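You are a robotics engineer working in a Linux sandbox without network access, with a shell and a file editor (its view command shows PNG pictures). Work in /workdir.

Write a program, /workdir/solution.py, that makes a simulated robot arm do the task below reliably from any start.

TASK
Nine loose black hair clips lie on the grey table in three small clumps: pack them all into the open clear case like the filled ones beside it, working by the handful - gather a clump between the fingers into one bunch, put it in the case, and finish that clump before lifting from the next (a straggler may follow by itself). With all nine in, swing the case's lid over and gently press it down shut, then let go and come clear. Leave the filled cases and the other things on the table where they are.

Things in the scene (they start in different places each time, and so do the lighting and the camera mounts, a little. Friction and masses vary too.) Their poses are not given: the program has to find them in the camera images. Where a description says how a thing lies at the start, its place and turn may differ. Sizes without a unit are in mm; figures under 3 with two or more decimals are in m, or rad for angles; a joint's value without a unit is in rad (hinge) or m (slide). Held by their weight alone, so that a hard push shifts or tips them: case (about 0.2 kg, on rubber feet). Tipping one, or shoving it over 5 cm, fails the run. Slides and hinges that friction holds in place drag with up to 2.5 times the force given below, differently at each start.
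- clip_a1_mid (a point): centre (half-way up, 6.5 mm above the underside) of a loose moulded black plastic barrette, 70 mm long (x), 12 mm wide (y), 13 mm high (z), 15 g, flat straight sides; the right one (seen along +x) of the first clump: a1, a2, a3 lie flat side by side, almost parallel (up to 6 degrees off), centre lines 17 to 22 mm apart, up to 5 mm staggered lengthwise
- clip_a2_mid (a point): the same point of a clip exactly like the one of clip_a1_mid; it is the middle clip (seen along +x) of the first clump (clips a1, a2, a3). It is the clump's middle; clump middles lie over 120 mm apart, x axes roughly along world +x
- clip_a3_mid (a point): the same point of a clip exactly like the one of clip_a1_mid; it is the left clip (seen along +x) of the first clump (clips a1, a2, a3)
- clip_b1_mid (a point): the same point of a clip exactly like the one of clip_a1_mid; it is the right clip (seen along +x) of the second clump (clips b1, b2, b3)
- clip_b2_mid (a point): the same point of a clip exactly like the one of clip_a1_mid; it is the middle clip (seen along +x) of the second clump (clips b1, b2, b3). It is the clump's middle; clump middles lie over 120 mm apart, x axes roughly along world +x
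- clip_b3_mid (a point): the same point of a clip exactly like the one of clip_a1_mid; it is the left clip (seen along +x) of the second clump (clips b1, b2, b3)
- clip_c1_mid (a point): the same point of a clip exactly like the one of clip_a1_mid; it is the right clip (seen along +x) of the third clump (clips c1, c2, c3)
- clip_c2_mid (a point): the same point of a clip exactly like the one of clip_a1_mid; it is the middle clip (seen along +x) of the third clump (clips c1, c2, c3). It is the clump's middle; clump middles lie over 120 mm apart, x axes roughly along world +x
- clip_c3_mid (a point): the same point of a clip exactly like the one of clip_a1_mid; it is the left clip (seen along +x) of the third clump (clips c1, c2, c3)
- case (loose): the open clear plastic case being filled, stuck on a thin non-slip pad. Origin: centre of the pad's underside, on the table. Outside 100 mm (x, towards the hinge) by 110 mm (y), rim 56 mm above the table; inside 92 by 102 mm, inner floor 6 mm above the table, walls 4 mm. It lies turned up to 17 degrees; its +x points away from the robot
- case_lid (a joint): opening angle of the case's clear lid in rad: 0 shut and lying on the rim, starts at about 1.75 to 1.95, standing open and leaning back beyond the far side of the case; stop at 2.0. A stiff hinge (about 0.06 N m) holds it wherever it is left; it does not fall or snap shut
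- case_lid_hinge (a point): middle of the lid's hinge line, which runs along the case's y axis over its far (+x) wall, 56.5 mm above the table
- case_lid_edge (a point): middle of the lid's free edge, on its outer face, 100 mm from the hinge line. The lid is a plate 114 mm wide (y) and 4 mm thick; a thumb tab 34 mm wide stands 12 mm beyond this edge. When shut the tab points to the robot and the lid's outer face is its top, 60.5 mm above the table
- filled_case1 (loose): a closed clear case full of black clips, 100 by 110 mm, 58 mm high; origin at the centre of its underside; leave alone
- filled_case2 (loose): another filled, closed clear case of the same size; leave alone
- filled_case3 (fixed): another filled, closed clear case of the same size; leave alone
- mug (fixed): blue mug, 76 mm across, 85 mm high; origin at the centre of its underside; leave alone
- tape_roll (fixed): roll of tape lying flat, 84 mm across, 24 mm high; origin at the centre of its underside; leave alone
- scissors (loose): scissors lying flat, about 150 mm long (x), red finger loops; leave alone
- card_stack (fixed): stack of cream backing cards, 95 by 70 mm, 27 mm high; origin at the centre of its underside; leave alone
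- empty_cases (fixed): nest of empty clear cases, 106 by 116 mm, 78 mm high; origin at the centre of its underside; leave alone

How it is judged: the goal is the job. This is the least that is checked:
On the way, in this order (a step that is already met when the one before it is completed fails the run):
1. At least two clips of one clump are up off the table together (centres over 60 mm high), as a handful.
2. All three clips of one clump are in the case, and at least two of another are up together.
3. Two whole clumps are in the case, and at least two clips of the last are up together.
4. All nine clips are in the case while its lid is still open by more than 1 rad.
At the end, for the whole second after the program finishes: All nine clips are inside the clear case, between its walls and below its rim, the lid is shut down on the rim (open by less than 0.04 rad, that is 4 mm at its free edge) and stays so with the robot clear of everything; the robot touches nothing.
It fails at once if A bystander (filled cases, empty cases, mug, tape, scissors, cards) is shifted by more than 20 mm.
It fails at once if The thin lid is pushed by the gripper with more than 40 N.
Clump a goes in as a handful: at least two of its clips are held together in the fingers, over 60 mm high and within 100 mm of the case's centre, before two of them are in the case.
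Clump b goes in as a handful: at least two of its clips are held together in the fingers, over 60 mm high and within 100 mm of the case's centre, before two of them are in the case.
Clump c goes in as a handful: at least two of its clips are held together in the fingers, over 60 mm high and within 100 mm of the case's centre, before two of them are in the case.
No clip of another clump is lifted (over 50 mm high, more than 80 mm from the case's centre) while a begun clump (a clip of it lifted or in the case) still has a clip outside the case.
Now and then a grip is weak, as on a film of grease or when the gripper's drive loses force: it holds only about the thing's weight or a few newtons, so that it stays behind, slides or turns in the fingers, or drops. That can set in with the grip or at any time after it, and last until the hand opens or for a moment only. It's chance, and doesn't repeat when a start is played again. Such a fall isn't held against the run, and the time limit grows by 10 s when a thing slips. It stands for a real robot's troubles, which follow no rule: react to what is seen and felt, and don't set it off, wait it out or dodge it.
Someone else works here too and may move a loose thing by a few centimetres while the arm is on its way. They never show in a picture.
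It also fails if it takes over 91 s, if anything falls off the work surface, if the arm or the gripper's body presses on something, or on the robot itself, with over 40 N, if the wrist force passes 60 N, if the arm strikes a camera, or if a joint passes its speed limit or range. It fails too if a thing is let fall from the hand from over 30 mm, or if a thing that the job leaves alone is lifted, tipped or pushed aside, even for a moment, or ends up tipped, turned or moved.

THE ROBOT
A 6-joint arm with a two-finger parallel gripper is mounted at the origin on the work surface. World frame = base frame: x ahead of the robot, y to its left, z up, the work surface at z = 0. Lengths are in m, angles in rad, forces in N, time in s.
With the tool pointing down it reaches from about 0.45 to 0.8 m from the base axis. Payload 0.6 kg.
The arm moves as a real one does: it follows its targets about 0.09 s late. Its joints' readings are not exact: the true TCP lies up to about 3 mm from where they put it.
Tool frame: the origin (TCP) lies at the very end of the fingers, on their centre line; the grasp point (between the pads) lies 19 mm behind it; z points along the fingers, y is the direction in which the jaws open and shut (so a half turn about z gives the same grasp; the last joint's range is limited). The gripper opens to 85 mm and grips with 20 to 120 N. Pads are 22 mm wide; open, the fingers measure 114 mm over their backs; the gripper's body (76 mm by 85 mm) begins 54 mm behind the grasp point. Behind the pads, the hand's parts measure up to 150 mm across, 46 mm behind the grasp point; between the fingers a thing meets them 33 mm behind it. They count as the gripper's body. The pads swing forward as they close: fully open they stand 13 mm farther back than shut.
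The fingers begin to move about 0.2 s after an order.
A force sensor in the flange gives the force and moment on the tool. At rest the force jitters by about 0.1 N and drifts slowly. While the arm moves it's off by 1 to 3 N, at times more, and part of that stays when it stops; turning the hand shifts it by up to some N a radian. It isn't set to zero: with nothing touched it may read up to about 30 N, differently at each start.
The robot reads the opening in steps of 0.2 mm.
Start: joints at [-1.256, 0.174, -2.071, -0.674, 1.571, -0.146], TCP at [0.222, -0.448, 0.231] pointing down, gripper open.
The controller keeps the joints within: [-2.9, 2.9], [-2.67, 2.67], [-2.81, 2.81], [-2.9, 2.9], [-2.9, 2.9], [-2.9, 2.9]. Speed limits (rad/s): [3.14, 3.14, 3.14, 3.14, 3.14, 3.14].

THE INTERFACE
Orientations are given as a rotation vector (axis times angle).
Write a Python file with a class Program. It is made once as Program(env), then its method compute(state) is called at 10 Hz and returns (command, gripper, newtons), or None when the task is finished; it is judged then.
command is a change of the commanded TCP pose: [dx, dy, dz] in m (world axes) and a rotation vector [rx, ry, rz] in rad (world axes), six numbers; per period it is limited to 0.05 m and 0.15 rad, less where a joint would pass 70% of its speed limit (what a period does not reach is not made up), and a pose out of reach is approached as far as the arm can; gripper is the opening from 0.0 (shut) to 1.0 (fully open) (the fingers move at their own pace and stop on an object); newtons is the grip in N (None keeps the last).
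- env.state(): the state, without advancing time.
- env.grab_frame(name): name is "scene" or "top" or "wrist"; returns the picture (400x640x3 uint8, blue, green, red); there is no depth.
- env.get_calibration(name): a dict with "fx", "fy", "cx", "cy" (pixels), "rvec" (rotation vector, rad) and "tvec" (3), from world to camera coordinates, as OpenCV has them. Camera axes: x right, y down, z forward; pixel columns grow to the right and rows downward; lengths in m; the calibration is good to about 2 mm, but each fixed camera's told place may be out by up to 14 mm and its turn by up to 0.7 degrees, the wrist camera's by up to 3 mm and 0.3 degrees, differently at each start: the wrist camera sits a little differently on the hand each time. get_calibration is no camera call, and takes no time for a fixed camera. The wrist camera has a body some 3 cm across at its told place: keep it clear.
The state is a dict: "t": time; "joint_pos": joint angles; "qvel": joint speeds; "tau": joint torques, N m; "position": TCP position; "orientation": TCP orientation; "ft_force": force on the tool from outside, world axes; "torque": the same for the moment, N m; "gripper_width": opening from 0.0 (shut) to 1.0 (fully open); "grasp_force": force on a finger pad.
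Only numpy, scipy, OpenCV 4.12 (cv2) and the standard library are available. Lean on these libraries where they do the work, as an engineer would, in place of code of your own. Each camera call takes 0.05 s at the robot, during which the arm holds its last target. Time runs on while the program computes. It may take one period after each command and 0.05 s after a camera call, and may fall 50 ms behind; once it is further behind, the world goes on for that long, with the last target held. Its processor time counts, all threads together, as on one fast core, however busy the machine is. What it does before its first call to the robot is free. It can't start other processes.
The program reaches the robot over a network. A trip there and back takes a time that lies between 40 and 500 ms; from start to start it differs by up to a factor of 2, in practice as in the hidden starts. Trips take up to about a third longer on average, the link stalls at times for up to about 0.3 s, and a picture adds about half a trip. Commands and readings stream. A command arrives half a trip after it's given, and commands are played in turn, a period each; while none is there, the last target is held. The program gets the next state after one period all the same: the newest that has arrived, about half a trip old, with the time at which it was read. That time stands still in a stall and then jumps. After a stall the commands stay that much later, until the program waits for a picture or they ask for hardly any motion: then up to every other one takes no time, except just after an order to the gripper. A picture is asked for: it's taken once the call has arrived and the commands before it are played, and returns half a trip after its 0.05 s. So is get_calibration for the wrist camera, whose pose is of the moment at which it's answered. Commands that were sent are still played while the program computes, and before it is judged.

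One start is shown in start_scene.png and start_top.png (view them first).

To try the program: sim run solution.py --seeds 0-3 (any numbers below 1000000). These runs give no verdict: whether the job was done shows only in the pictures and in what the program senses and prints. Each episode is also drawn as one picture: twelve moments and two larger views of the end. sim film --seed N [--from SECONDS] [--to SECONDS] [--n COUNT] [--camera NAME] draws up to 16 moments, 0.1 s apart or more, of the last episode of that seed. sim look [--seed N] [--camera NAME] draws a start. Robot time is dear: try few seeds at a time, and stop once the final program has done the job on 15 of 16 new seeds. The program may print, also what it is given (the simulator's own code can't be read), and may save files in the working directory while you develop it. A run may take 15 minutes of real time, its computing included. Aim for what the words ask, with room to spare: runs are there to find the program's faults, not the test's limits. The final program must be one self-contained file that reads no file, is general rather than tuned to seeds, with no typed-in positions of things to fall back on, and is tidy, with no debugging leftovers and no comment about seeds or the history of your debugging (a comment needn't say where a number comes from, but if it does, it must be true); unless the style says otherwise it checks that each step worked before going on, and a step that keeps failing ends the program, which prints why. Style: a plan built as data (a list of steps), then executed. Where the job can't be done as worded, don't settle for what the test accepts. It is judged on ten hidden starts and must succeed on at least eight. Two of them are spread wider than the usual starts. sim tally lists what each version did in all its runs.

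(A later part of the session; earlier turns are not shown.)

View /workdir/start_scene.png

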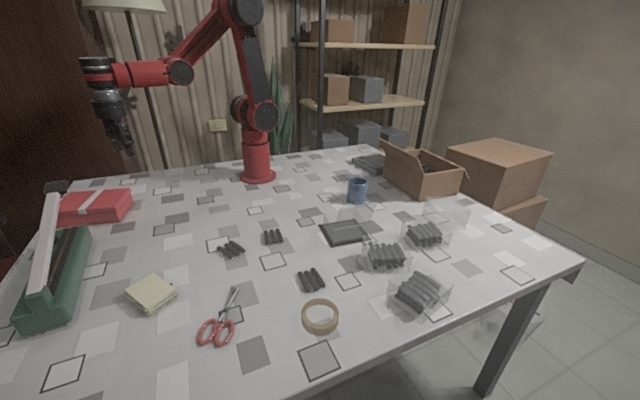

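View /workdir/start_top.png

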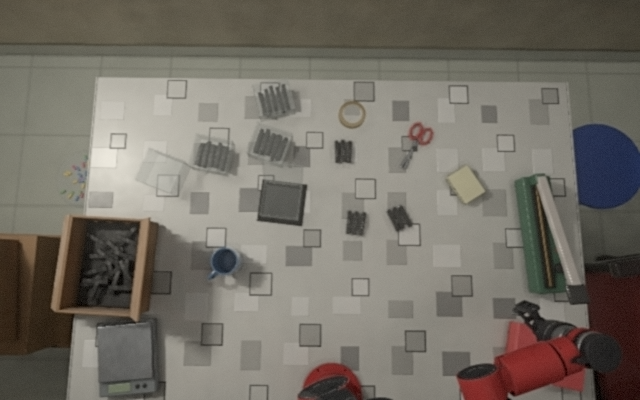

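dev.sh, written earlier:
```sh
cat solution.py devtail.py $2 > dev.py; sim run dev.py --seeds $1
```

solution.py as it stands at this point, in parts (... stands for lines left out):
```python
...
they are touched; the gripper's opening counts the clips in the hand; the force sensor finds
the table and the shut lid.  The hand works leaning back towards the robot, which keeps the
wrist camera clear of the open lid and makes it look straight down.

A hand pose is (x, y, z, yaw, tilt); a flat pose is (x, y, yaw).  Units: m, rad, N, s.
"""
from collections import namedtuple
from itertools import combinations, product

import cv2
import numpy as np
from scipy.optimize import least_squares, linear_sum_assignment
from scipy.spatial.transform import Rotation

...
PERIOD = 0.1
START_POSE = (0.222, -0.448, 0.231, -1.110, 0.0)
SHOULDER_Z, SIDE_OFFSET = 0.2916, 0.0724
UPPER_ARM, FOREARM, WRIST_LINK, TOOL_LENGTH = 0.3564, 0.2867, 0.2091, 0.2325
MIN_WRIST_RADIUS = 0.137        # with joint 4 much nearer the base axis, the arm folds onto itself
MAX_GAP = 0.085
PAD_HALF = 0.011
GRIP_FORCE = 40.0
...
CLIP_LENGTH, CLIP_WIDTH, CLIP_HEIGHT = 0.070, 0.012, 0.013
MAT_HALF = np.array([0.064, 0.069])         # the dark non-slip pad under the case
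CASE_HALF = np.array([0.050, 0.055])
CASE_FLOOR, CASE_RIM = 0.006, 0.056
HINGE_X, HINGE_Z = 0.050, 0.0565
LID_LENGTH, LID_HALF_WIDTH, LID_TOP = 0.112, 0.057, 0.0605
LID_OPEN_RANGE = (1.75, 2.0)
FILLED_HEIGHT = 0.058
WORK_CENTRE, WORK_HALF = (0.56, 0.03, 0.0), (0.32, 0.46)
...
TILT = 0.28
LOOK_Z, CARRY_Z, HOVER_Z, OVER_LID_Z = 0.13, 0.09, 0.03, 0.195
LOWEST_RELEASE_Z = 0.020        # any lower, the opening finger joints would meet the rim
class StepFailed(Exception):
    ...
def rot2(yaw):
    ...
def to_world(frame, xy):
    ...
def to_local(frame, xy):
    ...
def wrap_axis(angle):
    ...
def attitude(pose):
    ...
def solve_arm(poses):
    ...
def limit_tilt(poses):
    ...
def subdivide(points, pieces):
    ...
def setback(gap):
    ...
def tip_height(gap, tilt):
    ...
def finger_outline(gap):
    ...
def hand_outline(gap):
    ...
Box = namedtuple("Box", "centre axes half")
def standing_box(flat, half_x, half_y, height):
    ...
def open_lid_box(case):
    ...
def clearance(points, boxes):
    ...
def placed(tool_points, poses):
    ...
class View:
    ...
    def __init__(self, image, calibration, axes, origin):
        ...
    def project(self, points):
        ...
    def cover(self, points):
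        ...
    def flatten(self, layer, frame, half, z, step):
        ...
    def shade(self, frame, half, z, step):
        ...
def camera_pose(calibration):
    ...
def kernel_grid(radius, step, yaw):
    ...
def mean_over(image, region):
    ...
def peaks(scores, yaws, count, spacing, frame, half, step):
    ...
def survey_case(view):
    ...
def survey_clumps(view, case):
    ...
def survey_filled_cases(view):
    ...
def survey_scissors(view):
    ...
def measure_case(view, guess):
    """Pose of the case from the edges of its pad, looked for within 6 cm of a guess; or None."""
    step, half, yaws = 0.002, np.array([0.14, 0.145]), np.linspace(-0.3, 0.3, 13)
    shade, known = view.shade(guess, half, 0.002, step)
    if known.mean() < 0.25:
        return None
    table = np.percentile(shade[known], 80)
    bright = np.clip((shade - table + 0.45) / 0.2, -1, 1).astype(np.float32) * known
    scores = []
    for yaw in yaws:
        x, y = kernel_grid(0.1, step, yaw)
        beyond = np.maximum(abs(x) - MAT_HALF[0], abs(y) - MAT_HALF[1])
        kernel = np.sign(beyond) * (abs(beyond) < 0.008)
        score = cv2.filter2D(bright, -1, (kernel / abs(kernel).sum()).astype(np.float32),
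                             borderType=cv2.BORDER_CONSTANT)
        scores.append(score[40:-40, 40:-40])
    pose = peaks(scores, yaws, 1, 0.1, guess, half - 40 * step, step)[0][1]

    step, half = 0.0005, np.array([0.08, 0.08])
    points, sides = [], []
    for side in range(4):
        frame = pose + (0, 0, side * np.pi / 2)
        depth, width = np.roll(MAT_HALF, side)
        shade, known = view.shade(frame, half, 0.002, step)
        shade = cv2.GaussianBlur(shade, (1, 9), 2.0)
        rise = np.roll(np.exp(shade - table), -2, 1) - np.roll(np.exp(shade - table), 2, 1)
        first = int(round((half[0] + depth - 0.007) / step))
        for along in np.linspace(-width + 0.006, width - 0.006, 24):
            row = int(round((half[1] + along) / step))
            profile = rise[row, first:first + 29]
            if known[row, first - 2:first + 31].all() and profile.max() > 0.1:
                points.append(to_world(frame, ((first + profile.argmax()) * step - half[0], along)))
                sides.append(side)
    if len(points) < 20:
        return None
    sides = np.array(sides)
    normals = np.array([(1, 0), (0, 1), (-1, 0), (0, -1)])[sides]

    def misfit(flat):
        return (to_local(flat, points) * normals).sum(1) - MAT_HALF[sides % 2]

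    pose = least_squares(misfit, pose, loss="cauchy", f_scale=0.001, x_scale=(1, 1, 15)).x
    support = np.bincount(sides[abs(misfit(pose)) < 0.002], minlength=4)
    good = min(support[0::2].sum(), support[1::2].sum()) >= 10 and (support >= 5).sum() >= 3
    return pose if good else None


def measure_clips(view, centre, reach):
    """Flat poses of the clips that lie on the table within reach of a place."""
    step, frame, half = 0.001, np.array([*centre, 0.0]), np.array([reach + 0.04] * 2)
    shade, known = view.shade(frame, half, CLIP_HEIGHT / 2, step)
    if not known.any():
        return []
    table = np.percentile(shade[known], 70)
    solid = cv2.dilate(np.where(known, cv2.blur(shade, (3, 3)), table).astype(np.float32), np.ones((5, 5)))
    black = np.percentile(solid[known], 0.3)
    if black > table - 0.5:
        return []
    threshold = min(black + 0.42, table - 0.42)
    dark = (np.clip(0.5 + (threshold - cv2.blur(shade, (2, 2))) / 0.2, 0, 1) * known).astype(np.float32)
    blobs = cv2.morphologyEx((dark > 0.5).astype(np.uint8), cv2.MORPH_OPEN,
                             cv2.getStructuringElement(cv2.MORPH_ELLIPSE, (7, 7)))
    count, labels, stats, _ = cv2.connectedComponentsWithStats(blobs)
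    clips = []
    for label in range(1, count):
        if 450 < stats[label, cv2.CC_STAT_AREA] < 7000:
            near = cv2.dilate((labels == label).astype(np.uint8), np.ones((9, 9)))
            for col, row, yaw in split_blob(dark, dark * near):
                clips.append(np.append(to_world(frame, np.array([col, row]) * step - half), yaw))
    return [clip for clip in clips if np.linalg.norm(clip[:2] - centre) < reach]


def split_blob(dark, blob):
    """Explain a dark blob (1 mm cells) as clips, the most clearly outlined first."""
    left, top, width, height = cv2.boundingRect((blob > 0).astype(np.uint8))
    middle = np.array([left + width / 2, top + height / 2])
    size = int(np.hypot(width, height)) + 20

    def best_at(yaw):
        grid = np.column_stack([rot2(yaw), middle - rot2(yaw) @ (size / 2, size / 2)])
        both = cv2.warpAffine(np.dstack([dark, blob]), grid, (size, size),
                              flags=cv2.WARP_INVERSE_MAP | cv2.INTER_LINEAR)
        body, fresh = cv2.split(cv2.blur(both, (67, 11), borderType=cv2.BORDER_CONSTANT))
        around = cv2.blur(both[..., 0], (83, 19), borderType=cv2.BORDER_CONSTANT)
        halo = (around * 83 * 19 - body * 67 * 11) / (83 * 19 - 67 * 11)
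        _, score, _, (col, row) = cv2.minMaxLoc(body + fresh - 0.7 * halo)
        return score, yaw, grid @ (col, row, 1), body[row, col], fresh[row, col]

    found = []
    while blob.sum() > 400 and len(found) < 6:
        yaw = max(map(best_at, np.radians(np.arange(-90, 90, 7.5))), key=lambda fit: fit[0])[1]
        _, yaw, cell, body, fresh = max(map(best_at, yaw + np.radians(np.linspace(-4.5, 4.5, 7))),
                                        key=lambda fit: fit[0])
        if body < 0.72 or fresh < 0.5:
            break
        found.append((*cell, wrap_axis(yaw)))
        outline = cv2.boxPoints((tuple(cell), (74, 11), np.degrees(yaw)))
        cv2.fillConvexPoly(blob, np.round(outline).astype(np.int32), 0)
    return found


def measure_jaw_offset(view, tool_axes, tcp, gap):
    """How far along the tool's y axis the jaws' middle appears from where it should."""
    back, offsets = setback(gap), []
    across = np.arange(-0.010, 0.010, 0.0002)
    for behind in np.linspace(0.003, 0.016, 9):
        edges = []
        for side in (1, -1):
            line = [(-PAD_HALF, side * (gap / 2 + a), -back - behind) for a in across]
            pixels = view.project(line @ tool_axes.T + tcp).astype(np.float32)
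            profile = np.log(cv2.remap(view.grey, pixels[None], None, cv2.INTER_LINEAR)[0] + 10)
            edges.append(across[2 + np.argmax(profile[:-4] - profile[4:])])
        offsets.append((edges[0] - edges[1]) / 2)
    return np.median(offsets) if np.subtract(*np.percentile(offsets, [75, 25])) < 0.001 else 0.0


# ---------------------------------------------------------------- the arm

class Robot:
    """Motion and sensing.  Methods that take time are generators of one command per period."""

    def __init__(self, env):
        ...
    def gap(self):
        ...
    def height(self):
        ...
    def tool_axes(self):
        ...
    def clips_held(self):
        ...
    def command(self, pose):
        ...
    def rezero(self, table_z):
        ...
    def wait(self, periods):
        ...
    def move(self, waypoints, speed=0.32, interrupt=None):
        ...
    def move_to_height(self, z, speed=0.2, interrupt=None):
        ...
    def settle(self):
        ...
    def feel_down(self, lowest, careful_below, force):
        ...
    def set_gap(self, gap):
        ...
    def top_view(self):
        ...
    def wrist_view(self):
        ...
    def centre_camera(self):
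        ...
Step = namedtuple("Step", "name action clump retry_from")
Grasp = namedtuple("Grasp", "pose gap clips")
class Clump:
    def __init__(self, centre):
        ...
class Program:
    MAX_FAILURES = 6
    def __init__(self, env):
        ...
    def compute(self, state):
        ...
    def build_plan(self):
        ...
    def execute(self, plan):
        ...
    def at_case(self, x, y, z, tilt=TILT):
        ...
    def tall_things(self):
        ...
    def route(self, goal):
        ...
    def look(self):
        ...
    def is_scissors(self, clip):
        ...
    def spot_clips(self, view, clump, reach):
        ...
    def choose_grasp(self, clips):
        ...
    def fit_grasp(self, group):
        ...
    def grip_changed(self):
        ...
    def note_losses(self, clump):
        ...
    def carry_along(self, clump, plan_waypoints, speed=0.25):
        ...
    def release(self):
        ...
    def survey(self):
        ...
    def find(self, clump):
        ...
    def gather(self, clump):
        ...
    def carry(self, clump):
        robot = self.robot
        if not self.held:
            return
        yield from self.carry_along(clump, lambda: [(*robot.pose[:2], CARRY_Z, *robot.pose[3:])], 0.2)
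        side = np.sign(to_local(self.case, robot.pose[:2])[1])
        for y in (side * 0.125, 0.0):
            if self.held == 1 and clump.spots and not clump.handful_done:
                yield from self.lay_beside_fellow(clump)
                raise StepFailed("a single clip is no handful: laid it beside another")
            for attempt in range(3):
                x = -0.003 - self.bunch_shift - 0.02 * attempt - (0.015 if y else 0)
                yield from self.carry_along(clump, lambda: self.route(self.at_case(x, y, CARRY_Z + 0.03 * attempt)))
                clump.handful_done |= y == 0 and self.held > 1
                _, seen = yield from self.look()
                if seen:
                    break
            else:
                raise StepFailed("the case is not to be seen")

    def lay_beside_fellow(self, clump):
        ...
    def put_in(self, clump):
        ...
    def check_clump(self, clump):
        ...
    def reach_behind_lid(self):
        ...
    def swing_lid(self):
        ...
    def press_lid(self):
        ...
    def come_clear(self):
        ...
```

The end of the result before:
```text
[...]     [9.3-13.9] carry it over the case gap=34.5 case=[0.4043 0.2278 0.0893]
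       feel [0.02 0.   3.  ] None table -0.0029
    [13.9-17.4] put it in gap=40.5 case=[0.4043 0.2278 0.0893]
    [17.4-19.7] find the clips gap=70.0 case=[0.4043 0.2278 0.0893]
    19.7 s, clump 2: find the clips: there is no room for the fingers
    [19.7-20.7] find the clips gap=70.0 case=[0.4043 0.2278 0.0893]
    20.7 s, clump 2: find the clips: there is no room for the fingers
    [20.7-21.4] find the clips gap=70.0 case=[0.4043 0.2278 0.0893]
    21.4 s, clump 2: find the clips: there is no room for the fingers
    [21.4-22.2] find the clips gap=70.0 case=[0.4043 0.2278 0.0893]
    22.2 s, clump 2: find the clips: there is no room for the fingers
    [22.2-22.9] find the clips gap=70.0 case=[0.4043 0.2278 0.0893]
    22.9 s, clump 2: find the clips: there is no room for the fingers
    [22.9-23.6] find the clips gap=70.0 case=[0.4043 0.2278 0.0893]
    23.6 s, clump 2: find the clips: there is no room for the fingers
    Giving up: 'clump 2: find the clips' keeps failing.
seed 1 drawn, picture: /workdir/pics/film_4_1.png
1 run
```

```bash
cd /workdir; cat > show.py <<'E'
import pickle,sys,cv2,numpy as np,solution as S
def load(tag):
    f=open(f'd/run_{tag}.pk','rb');log=[];views=[]
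    while 1:
        try:a,b=pickle.load(f)
        except Exception:break
        log.append(a);views+=b
    return log,views
def mk(d,key='free'):
    v=S.View.__new__(S.View);v.image=d['im'];v.grey=cv2.cvtColor(v.image,6).astype(np.float32);v.matrix=d['M'];v.free=np.unpackbits(d[key]).reshape(400,640);return v
def box(o,v,f,h,z,c):
    p=S.to_world(f,np.array([(-1,-1),(1,-1),(1,1),(-1,1)])*h);cv2.polylines(o,[np.round(v.project(np.c_[p,[z]*4])*16).astype(np.int32)],True,c,1,cv2.LINE_AA,4)
def draw(d):
    v=mk(d,'free2' if 'free2' in d else 'free');o=d['im'].copy()
    cv2.drawContours(o,cv2.findContours(1-v.free,cv2.RETR_LIST,2)[0],-1,(255,0,0),1)
    for c in d.get('clips',[]): box(o,v,c,(.035,.006),.0065,(0,255,0) if any(np.allclose(c,m) for m in d['mine']) else (0,0,255))
    if d['case'] is not None:
        c=S.measure_case(mk(d),d['case'])
        if c is not None: box(o,v,c,S.MAT_HALF,.002,(0,255,255))
    cv2.putText(o,f"{d['t']:.1f} {d['label']}",(5,20),0,.6,(0,0,255),2);return o
def sheet(ims,n=3):
    ims=ims+[ims[0]*0]*(-len(ims)%n);cv2.imwrite('m.png',np.vstack([np.hstack(ims[i:i+n]) for i in range(0,len(ims),n)]))
if __name__=='__main__':
    log,views=load(sys.argv[1]);a,b=(float(x) for x in (sys.argv[2:4] or (0,999)))
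    sheet([draw(d) for d in views if a<=d['t']<=b][:15])
E
python3 show.py 7961 0 20
```

View /workdir/m.png

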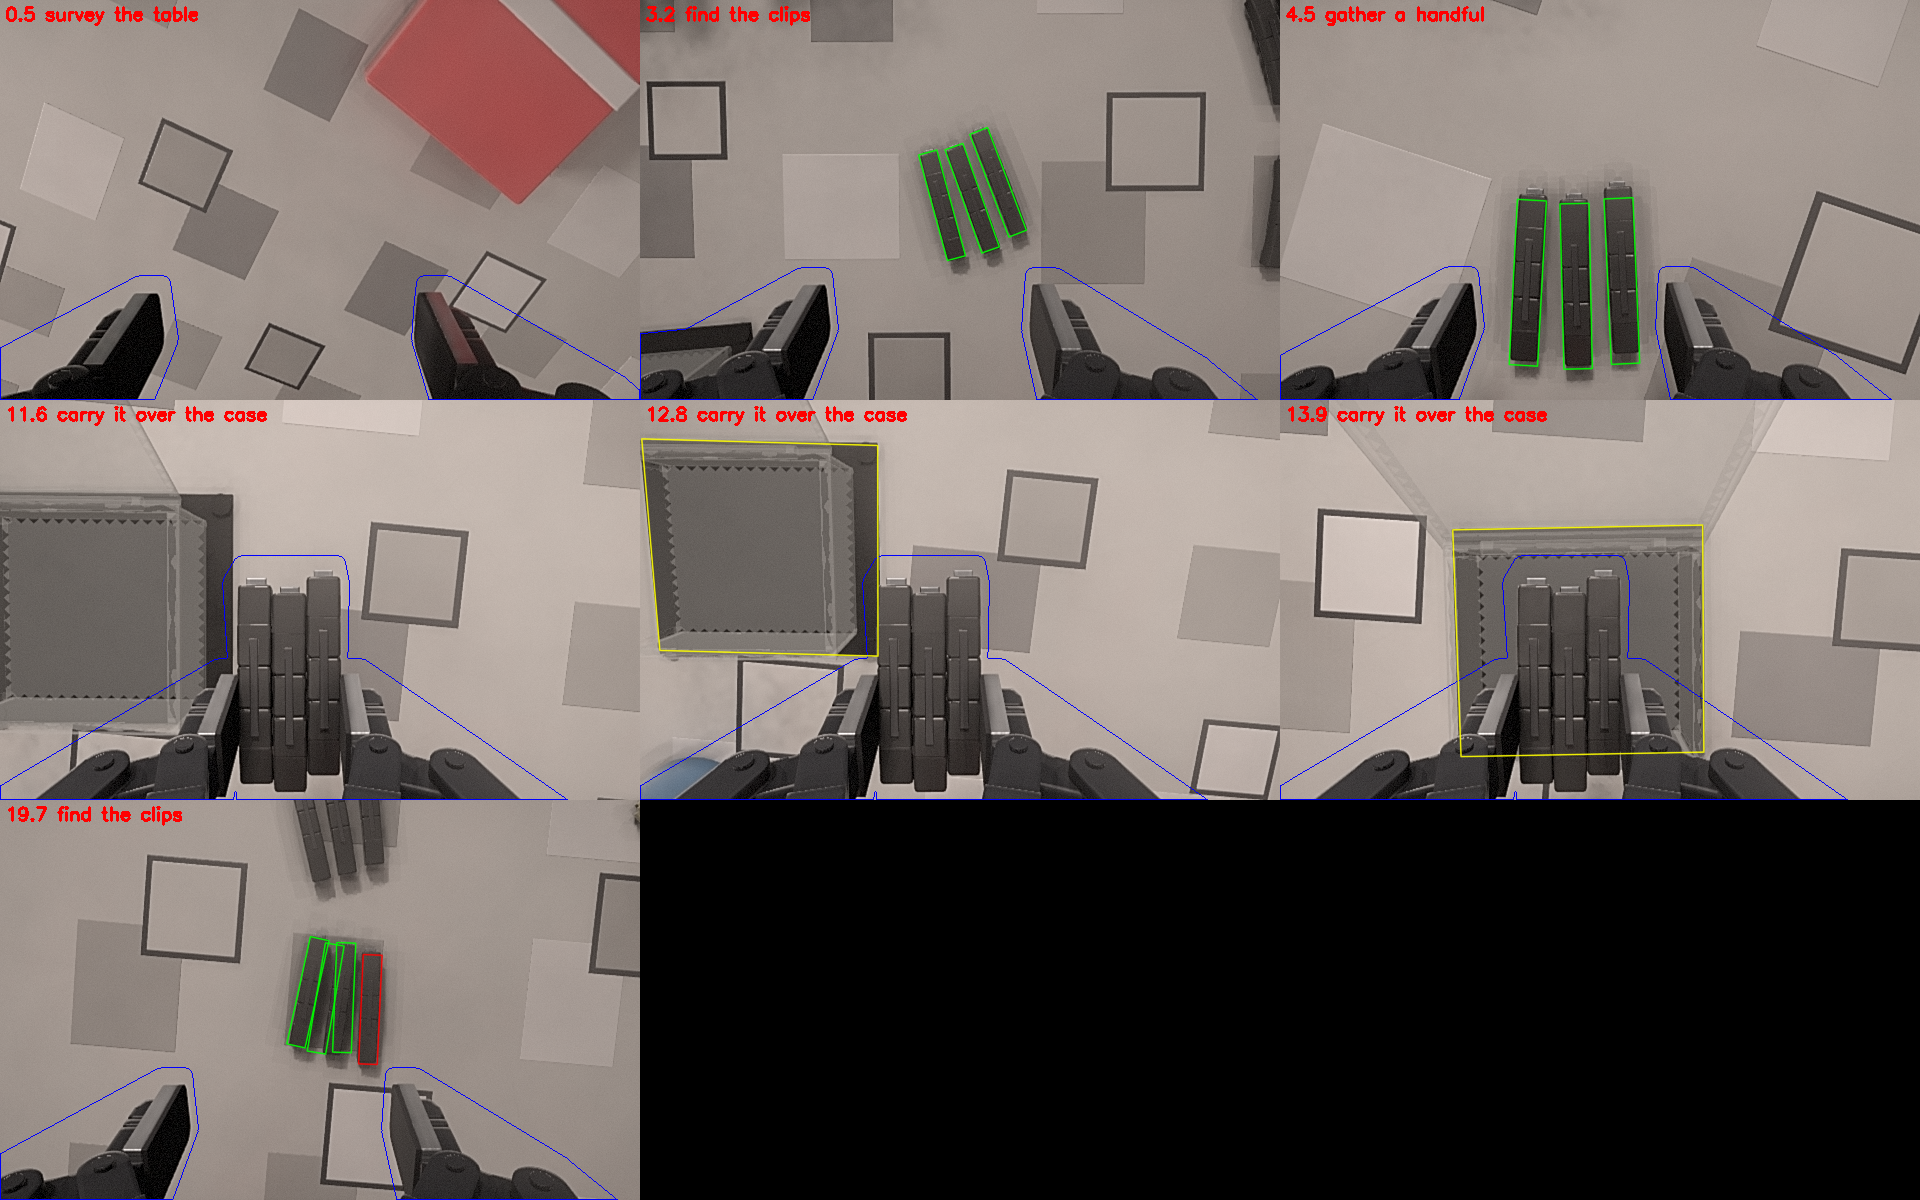

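```bash
cd /workdir; cat > t2.py <<'E'
from show import *
log,views=load(7961);o=[]
for d in (views[1],views[2],views[6]):
    v=mk(d,'free2');sh,kn=v.shade(np.r_[d['centre'],0],(.06,.06),.0065,.001)
    t=np.percentile(sh[kn],70);print(np.round((sh[25:95,60]-t)*100).astype(int));print(np.round((sh[60,15:105]-t)*100).astype(int))
    o.append(cv2.resize(cv2.applyColorMap(np.uint8(np.clip((sh-t+1.3)/1.4,0,1)*255),cv2.COLORMAP_TURBO),None,fx=5,fy=5,interpolation=0))
sheet(o)
E
python3 t2.py
```

View /workdir/m.png

```text
[ -42  -36  -32  -32  -28  -46  -92  -23  -50 -112 -125  -92  -83  -91
  -84  -94  -87  -99  -56  -33  -35  -32  -37  -37  -38  -38  -39  -84
 -113  -86  -89  -91  -92  -78  -83  -92  -85  -84  -88  -78  -25  -26
  -27  -23  -16  -13  -12  -10   -7   -6   -7   -6   -6   -6   -3   -2
    0   -1   -2   -1   -2   -5    8    9    6    6    7    7    6    8]
[  -2   -4   -2   -5   -5   -5   -5   -6   -3   -4   -5   -7  -12  -15
  -18  -18  -16  -19  -18  -20  -26  -25  -29  -26  -26  -27  -24  -28
  -26  -40  -80 -128 -141 -103  -95  -91  -85  -86  -93 -113  -82  -88
  -84  -82  -89  -92  -99  -93  -81  -81  -85  -81  -83  -84  -81  -82
  -88  -94  -86  -84  -82  -90  -79  -79  -79  -75  -76  -84  -57  -53
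  -75  -89  -87 -100  -98  -80  -52  -34  -25  -22  -21  -24  -25  -22
  -15  -15   -9   -8   -7   -6]
[ -28  -28  -28  -23  -26  -22  -32 -116  -98  -97  -96 -126  -99 -103
 -118  -26  -76 -131 -190  -91  -68  -41  -35  -34  -33  -34  -34  -40
 -177 -100 -114 -109 -108 -108  -99 -125  -98  -93  -96 -138  -77  -32
  -36  -35  -34  -35  -46  -57  -84 -123  -63  -55  -46  -73  -85  -88
 -107  -99  -81  -87 -138  -16  -20  -19  -18  -13  -13  -11  -10   -2]
[ -16  -24  -20  -21  -15  -17  -16  -19  -21  -20  -22  -24  -21  -26
  -29  -28  -30  -28  -29  -28  -26  -27  -28  -29  -28  -30  -31  -33
  -31  -27  -26  -76 -164 -165 -214 -102 -107 -105 -105 -112 -106 -101
  -93 -108 -113 -125  -96 -100 -100  -97  -97 -107 -106 -107 -102 -100
  -93  -99  -96  -94  -92  -93  -89 -103 -116 -129 -108  -46  -32  -36
  -34  -34  -31  -30  -29  -27  -28  -27  -27  -26  -27  -25  -22  -16
  -16  -13  -15  -15  -11   -8]
[ -59  -59  -86  -98 -102 -110 -109 -118 -113 -103 -103  -93 -108  -94
  -87 -102  -94  -97  -88  -78  -82  -86  -95 -101 -109 -116 -118 -120
 -124 -103  -93  -94  -94  -99  -89  -86  -94  -90  -84  -91  -83  -42
  -39  -40  -31  -29  -14   -9  -10   -9   -4   -5   -4   -4   -4   -3
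    0    0    0    0    1    0    0   -1    0    0    1    1    1    0]
[  -3   -5   -4   -4   -3   -3   -6   -7   -7   -6   -7  -11  -22  -29
  -34  -43  -45  -60  -77  -77  -66 -107 -104  -98  -91  -99 -105  -94
 -101  -99  -98  -85  -94  -98  -93  -83  -95 -102  -99  -99  -83  -88
  -88  -91  -87  -86  -91  -84  -90  -87  -93  -92  -90  -90  -87  -89
  -92  -85  -91  -87  -83  -84  -92  -84  -94  -82  -81  -79  -80  -76
  -77  -71  -74  -74  -76  -79  -74  -74  -71  -65  -75  -70  -70  -71
  -73  -73  -83  -73  -61  -56]
```

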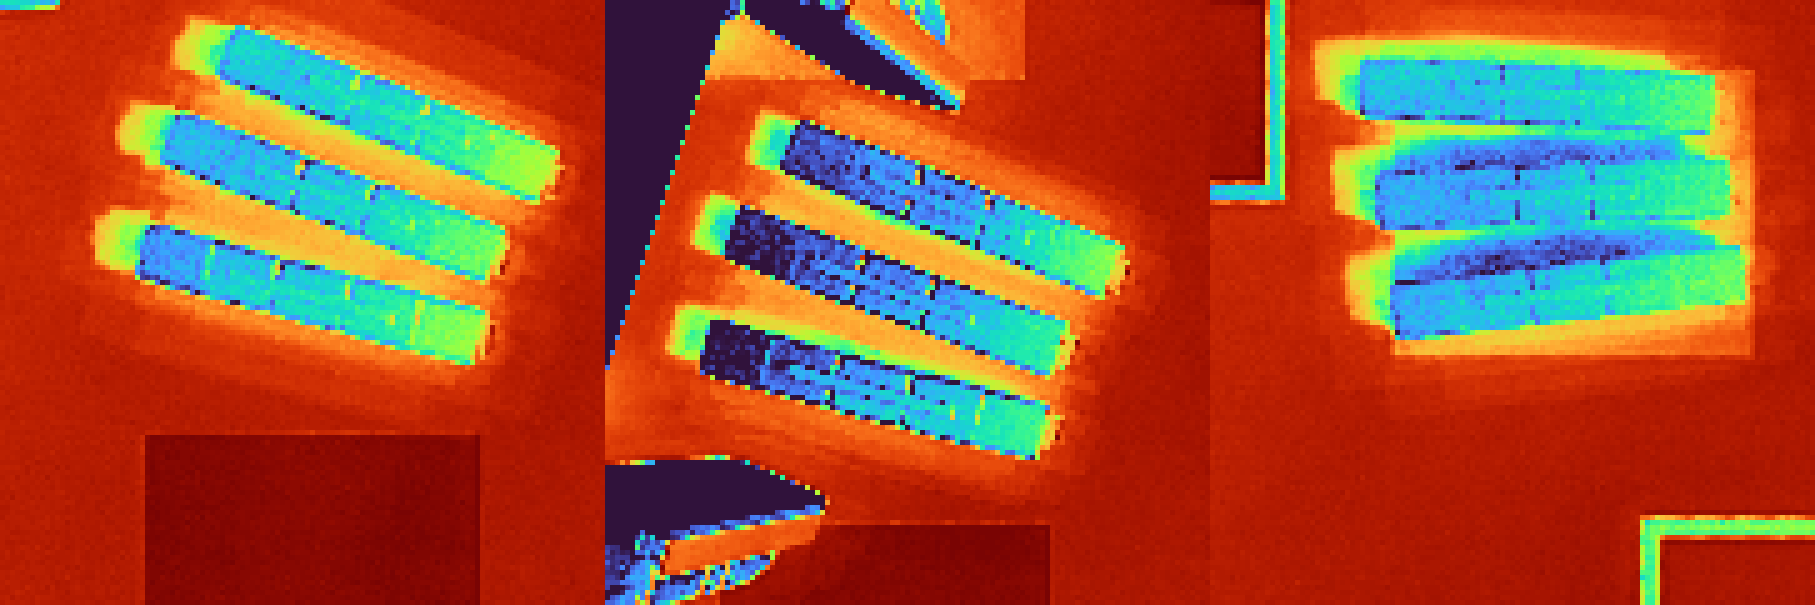

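```bash
cd /workdir; python3 - <<'E'
s=open('solution.py').read()
a=s.index('def measure_clips');b=s.index('def measure_jaw_offset')
s=s[:a]+'''def measure_clips(view, centre, reach):
    """Flat poses of the clips that lie on the table within reach of a place, the clearest first."""
    step, frame, half = 0.001, np.array([*centre, 0.0]), np.array([reach + 0.04] * 2)
    shade, known = view.shade(frame, half, 0.008, step)
    if not known.any():
        return []
    table = np.percentile(shade[known], 70)
    shade = np.where(known, shade - table, -0.3).astype(np.float32)
    dark = np.clip(0.5 - (cv2.GaussianBlur(shade, (3, 3), 0) + 0.45) / 0.25, 0, 1)
    blobs = cv2.morphologyEx((dark > 0.5).astype(np.uint8), cv2.MORPH_OPEN,
                             cv2.getStructuringElement(cv2.MORPH_ELLIPSE, (7, 7)))
    count, labels, stats, _ = cv2.connectedComponentsWithStats(blobs)
    found = []
    for label in range(1, count):
        if 450 < stats[label, cv2.CC_STAT_AREA] < 9000:
            near = cv2.dilate((labels == label).astype(np.uint8), np.ones((9, 9)))
            found += split_blob(shade, dark * near)
    clips = [np.append(to_world(frame, cell * step - half), yaw)
             for _, cell, yaw in sorted(found, key=lambda fit: -fit[0])]
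    return [clip for clip in clips if np.linalg.norm(clip[:2] - centre) < reach]


def split_blob(shade, blob):
    """Explain a dark blob (1 mm cells) as clips: (score, cell, yaw) of each.

    Shadows can be as dark as the clips, so the sharp outline counts as much as the dark body.
    """
    left, top, width, height = cv2.boundingRect((blob > 0).astype(np.uint8))
    middle = np.array([left + width / 2, top + height / 2])
    size = int(np.hypot(width, height)) + 8

    def average(image, columns, rows):
        return cv2.blur(image, (columns, rows), borderType=cv2.BORDER_CONSTANT)

    def score_map(yaw):
        grid = np.column_stack([rot2(yaw), middle - rot2(yaw) @ (size / 2, size / 2)])
        level, dark = (cv2.warpAffine(layer, grid, (size, size), flags=cv2.WARP_INVERSE_MAP | cv2.INTER_LINEAR)
                       for layer in (shade, blob))
        across = np.tanh(cv2.Sobel(average(level, 9, 1), -1, 0, 1, ksize=1) / 0.4)
        along = np.tanh(cv2.Sobel(average(level, 1, 9), -1, 1, 0, ksize=1) / 0.3)
        sides, ends = average(across, 61, 1), average(along, 3, 1)
        outline = (np.roll(sides, -6, 0) - np.roll(sides, 6, 0)
                   + 0.5 * (np.roll(ends, -34, 1) - np.roll(ends, 34, 1))) / 3
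        body = average(dark, 65, 11)
        return np.where(body > 0.7, body + outline - 0.5 * average(abs(across), 61, 7), 0), grid, yaw

    def best_of(maps):
        fits = []
        for scores, grid, yaw in maps:
            for _, cell, other in found:
                crossing = abs(wrap_axis(yaw - other)) > 0.4
                col, row = rot2(yaw).T @ (cell - grid[:, 2])
                if not crossing:
                    taken = cv2.boxPoints(((col, row), (120, 20), np.degrees(wrap_axis(other - yaw))))
                    cv2.fillConvexPoly(scores, np.round(taken).astype(np.int32), 0)
            _, score, _, (col, row) = cv2.minMaxLoc(scores)
            fits.append((score, grid @ (col, row, 1), wrap_axis(yaw)))
        return max(fits, key=lambda fit: fit[0])

    found = []
    coarse = [score_map(yaw) for yaw in np.radians(np.arange(-90, 90, 3))]
    while len(found) < 6:
        rough = best_of(coarse)
        if rough[0] < 0.95:
            break
        found.append(best_of(map(score_map, rough[2] + np.radians([-1, 0, 1]))))
    return found


'''+s[b:]
s=s.replace("""    good = min(support[0::2].sum(), support[1::2].sum()) >= 10 and (support >= 5).sum() >= 3
    return pose if good else None""","""    shade, known = view.shade(pose, MAT_HALF - 0.004, 0.002, 0.002)
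    outlined = min(support[0::2].sum(), support[1::2].sum()) >= 10 and support.sum() >= 28
    return pose if outlined and known.mean() > 0.3 and (shade[known] < table - 0.25).mean() > 0.9 else None""")
s=s.replace("(0.015 if y else 0)","(0.03 if y else 0)")
open('solution.py','w').write(s)
E
cat > t3.py <<'E'
from show import *
import time
o=[]
sp=S.split_blob
def sb(*a):
    r=sp(*a);sc.extend(round(x[0],2) for x in r);return r
S.split_blob=sb
for tag in sys.argv[1:]:
  log,views=load(tag);last=None
  for d in views:
    if 'centre' not in d: continue
    if last is not None and np.linalg.norm(last-d['st']['position'])<.01: continue
    last=d['st']['position']
    v=mk(d,'free2');t=time.process_time();sc=[];c=S.measure_clips(v,d['centre'],d['reach']);print(tag,round(d['t'],1),len(c),sc,round(time.process_time()-t,2))
    im=d['im'].copy()
    for x in c: box(im,v,x,(.035,.006),.008,(0,255,0))
    u=v.project(np.r_[d['centre'],0]).astype(int);im=cv2.getRectSubPix(im,(240,240),tuple(map(float,u)));cv2.putText(im,f"{tag} {d['t']:.1f}",(3,15),0,.5,(0,0,255),1)
    o.append(cv2.resize(im,(320,320),interpolation=2))
sheet(o[:36],6)
E
python3 t3.py 7961; bash dev.sh 6
```

View /workdir/m.png

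```text
7961 3.2 3 [1.69, 1.72, 1.73] 0.05
7961 4.5 3 [1.78, 1.78, 1.79] 0.05
7961 19.7 6 [1.46, 1.3, 1.25, 1.25, 1.21, 1.2, 1.44, 1.3, 1.12, 1.04, 0.96] 0.06
7961 20.7 6 [1.43, 1.33, 1.26, 1.25, 1.21, 1.2, 1.25, 1.57, 1.53, 1.02, 0.98] 0.07
seed 6: ran (9.57 s, 1.57 s of it while the program computed)
  peaks (forces smoothed over 0.04 s; joint_speed as a share of its limit): {'wrist_N': 3.95, 'joint_speed': 0.24}
  printed:
    tag 3098
    [0.0-0.5] survey the table gap=84.9 case=[0.496 0.11  0.2  ]
    [0.5-2.9] find the clips gap=70.0 case=[0.496 0.11  0.2  ]
    2.9 s, clump 1: find the clips: there is no room for the fingers
    [2.9-3.8] find the clips gap=70.0 case=[0.496 0.11  0.2  ]
    3.8 s, clump 1: find the clips: there is no room for the fingers
    [3.8-4.6] find the clips gap=70.0 case=[0.496 0.11  0.2  ]
    4.6 s, clump 1: find the clips: there is no room for the fingers
    [4.6-5.4] find the clips gap=70.0 case=[0.496 0.11  0.2  ]
    5.4 s, clump 1: find the clips: there is no room for the fingers
    [5.4-6.2] find the clips gap=70.0 case=[0.496 0.11  0.2  ]
    6.2 s, clump 1: find the clips: there is no room for the fingers
    [6.2-7.1] find the clips gap=70.0 case=[0.496 0.11  0.2  ]
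    7.1 s, clump 1: find the clips: there is no room for the fingers
    Giving up: 'clump 1: find the clips' keeps failing.
seed 6 drawn, picture: /workdir/pics/film_5_6.png
1 run
```

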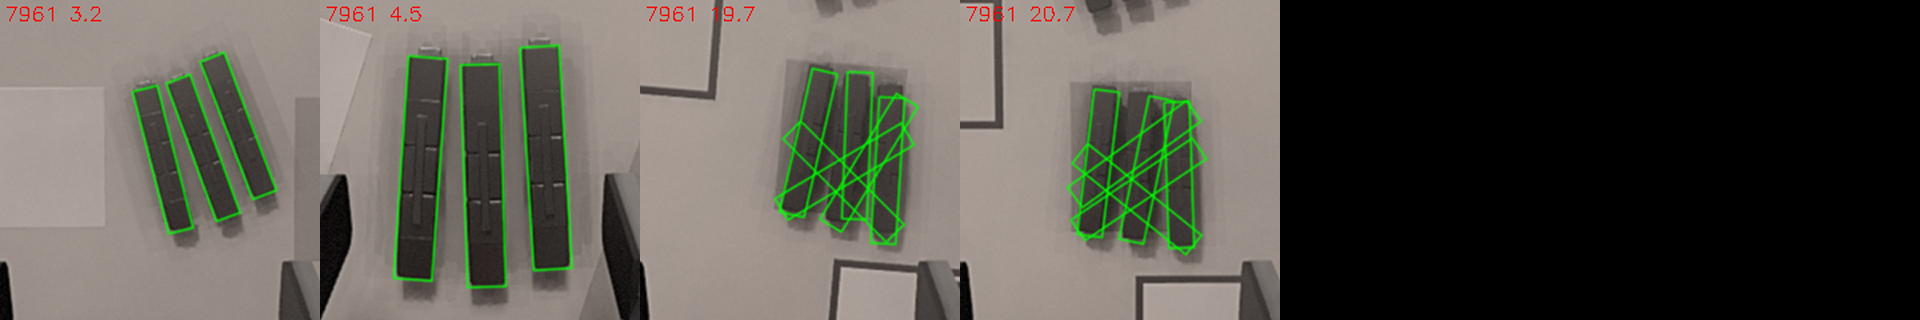

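```bash
cd /workdir; cat > collect.py <<'E'

_Q=Program
class Program(_Q):
    def spot_clips(s,view,clump,reach):
        corners = np.array(list(product((-1, 1), repeat=2)))
        for flat, half, top in [(s.case, MAT_HALF, 0.002), *[(f, CASE_HALF * 0.8, 0.05) for f in s.filled]]:
            view.cover(np.array([(*xy, z) for xy in to_world(flat, corners * half) for z in (0, top)]))
        s.views[-1].update(centre=np.mean(clump.spots,0),reach=reach,free2=np.packbits(view.free))
    def execute(s,plan):
        yield from s.survey(); s.robot.gap_order=.07
        for c in s.clumps[::-1]:
            yield from s.robot.move([(*(c.spots[0]-(.02,0)),LOOK_Z,0,TILT)],.4);v,_=yield from s.look();s.spot_clips(v,c,.09)
            yield from s.robot.move([(*(c.spots[0]),.05,0,TILT)]);v,_=yield from s.look();s.spot_clips(v,c,.08)
        yield from s.robot.wait(1)
E
bash dev.sh 15,35,2,12,6 collect.py | grep -E "tag|seed"
```

```text
seed 15: ran (10.32 s, 0.15 s of it while the program computed)
    tag 6440
seed 35: ran (9.86 s, 0.13 s of it while the program computed)
    tag 6496
seed 2: ran (9.76 s, 0.16 s of it while the program computed)
    tag 3762
seed 12: ran (10.17 s, 0.14 s of it while the program computed)
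    tag 5207
seed 6: ran (9.58 s, 0.13 s of it while the program computed)
    tag 3098
seed 2 drawn, picture: /workdir/pics/film_10_2.png
seed 6 drawn, picture: /workdir/pics/film_10_6.png
seed 12 drawn, picture: /workdir/pics/film_10_12.png
seed 15 drawn, picture: /workdir/pics/film_10_15.png
seed 35 drawn, picture: /workdir/pics/film_10_35.png
```

```bash
cd /workdir; python3 - <<'E'
s=open('solution.py').read()
a=s.index('    def score_map(yaw)');b=s.index('def measure_jaw_offset')
s=s[:a]+'''    def turned(layer, yaw):
        grid = np.column_stack([rot2(yaw), middle - rot2(yaw) @ (size / 2, size / 2)])
        return cv2.warpAffine(layer, grid, (size, size), flags=cv2.WARP_INVERSE_MAP | cv2.INTER_LINEAR)

    @cache
    def score_map(degrees):
        level = turned(shade, np.radians(degrees))
        across = np.tanh(cv2.Sobel(average(level, 9, 1), -1, 0, 1, ksize=1) / 0.4)
        along = np.tanh(cv2.Sobel(average(level, 1, 9), -1, 1, 0, ksize=1) / 0.3)
        sides, ends = average(across, 61, 1), average(along, 3, 1)
        outline = (np.roll(sides, -6, 0) - np.roll(sides, 6, 0)
                   + 0.5 * (np.roll(ends, -34, 1) - np.roll(ends, 34, 1))) / 3
        body = average(turned(blob, np.radians(degrees)), 65, 11)
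        return np.where(body > 0.7, outline - 0.5 * average(abs(across), 61, 7), -1)

    def best_at(degrees):
        yaw = np.radians(degrees)
        _, score, _, cell = cv2.minMaxLoc(score_map(degrees) + average(turned(unexplained, yaw), 65, 11))
        return score, middle + rot2(yaw) @ (np.array(cell) - size / 2), degrees

    found, unexplained = [], blob.copy()
    while unexplained.sum() > 400 and len(found) < 6:
        degrees = max(map(best_at, range(-90, 90, 3)), key=lambda fit: fit[0])[2]
        score, cell, degrees = max(map(best_at, range(degrees - 2, degrees + 3)), key=lambda fit: fit[0])
        if score < 0.9:
            break
        found.append((score, cell, wrap_axis(np.radians(degrees))))
        outline = cv2.boxPoints((tuple(cell), (76, 12), degrees))
        cv2.fillConvexPoly(unexplained, np.round(outline).astype(np.int32), 0)
    return found


'''+s[b:]
s=s.replace("from itertools","from functools import cache\nfrom itertools")
open('solution.py','w').write(s)
E
python3 t3.py 7961 6440 6496 3762 5207 3098
```

View /workdir/m.png

```text
7961 3.2 3 [1.69, 1.72, 1.73] 0.07
7961 4.5 3 [1.78, 1.78, 1.79] 0.06
7961 19.7 4 [1.46, 1.3, 1.25, 0.93, 1.44, 1.3] 0.09
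7961 20.7 4 [1.43, 1.33, 1.24, 0.97, 1.25, 1.57, 1.53] 0.1
6440 2.7 5 [1.35, 1.27, 1.25, 1.33, 1.12] 0.09
6440 3.8 3 [1.36, 1.33, 1.28] 0.07
6440 5.1 6 [1.51, 1.37, 1.33, 1.3, 1.32, 1.27, 1.1, 1.42, 1.38, 1.32] 0.15
6440 6.2 4 [1.49, 1.38, 1.31, 1.38, 1.32, 1.24, 1.22, 1.41, 1.39, 1.31] 0.15
6440 7.7 4 [1.4, 1.37, 0.9, 1.42, 1.38, 1.32, 1.11] 0.09
6440 8.8 4 [0.91, 1.46, 1.45, 1.34, 1.18] 0.08
6496 2.3 3 [1.55, 1.36, 1.28] 0.07
6496 3.2 4 [1.47, 1.44, 1.26, 1.13] 0.07
6496 4.8 4 [1.59, 1.37, 1.25, 1.19] 0.07
6496 5.7 4 [1.58, 1.38, 1.24, 1.25] 0.05
6496 7.5 4 [1.48, 1.35, 1.25, 1.01] 0.07
6496 8.4 4 [1.55, 1.34, 1.25, 1.14] 0.07
3762 2.6 3 [1.65, 1.49, 1.39] 0.06
3762 3.5 3 [1.59, 1.36, 1.35] 0.06
3762 5.0 4 [1.61, 1.49, 1.36, 0.98] 0.07
3762 6.0 4 [1.58, 1.45, 1.4, 0.99] 0.07
3762 7.3 4 [1.4, 1.37, 1.27, 1.51, 1.48, 1.41, 1.04] 0.11
3762 8.3 3 [1.51, 1.36, 1.21, 1.5, 1.47, 1.36] 0.1
5207 2.5 4 [1.31, 1.28, 1.52, 1.5, 1.34, 0.95, 1.29, 1.23, 0.95] 0.22
5207 3.7 3 [1.21, 1.52, 1.51, 1.3, 1.35, 1.18] 0.17
5207 5.1 4 [1.44, 1.39, 1.33, 0.94] 0.07
5207 6.0 4 [1.51, 1.41, 1.32, 0.91] 0.07
5207 7.7 3 [1.43, 1.34, 1.26] 0.05
5207 8.7 3 [1.43, 1.33, 1.31] 0.05
3098 2.7 6 [1.6, 1.4, 1.25, 1.18, 0.92, 1.36, 0.95, 0.92] 0.09
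3098 3.7 4 [1.56, 1.36, 1.23, 1.19] 0.05
3098 5.0 5 [1.54, 1.32, 1.29, 1.52, 1.43, 1.31, 1.24, 1.44, 1.21, 1.08] 0.15
3098 6.0 5 [1.5, 1.35, 1.33, 1.47, 1.43, 1.32, 1.24, 1.16] 0.13
3098 7.1 7 [1.42, 1.38, 1.32, 0.93, 1.52, 1.33, 1.29, 1.07, 0.96] 0.12
3098 8.1 4 [1.39, 1.31, 0.95, 1.37, 1.32, 1.3, 1.16] 0.1
```

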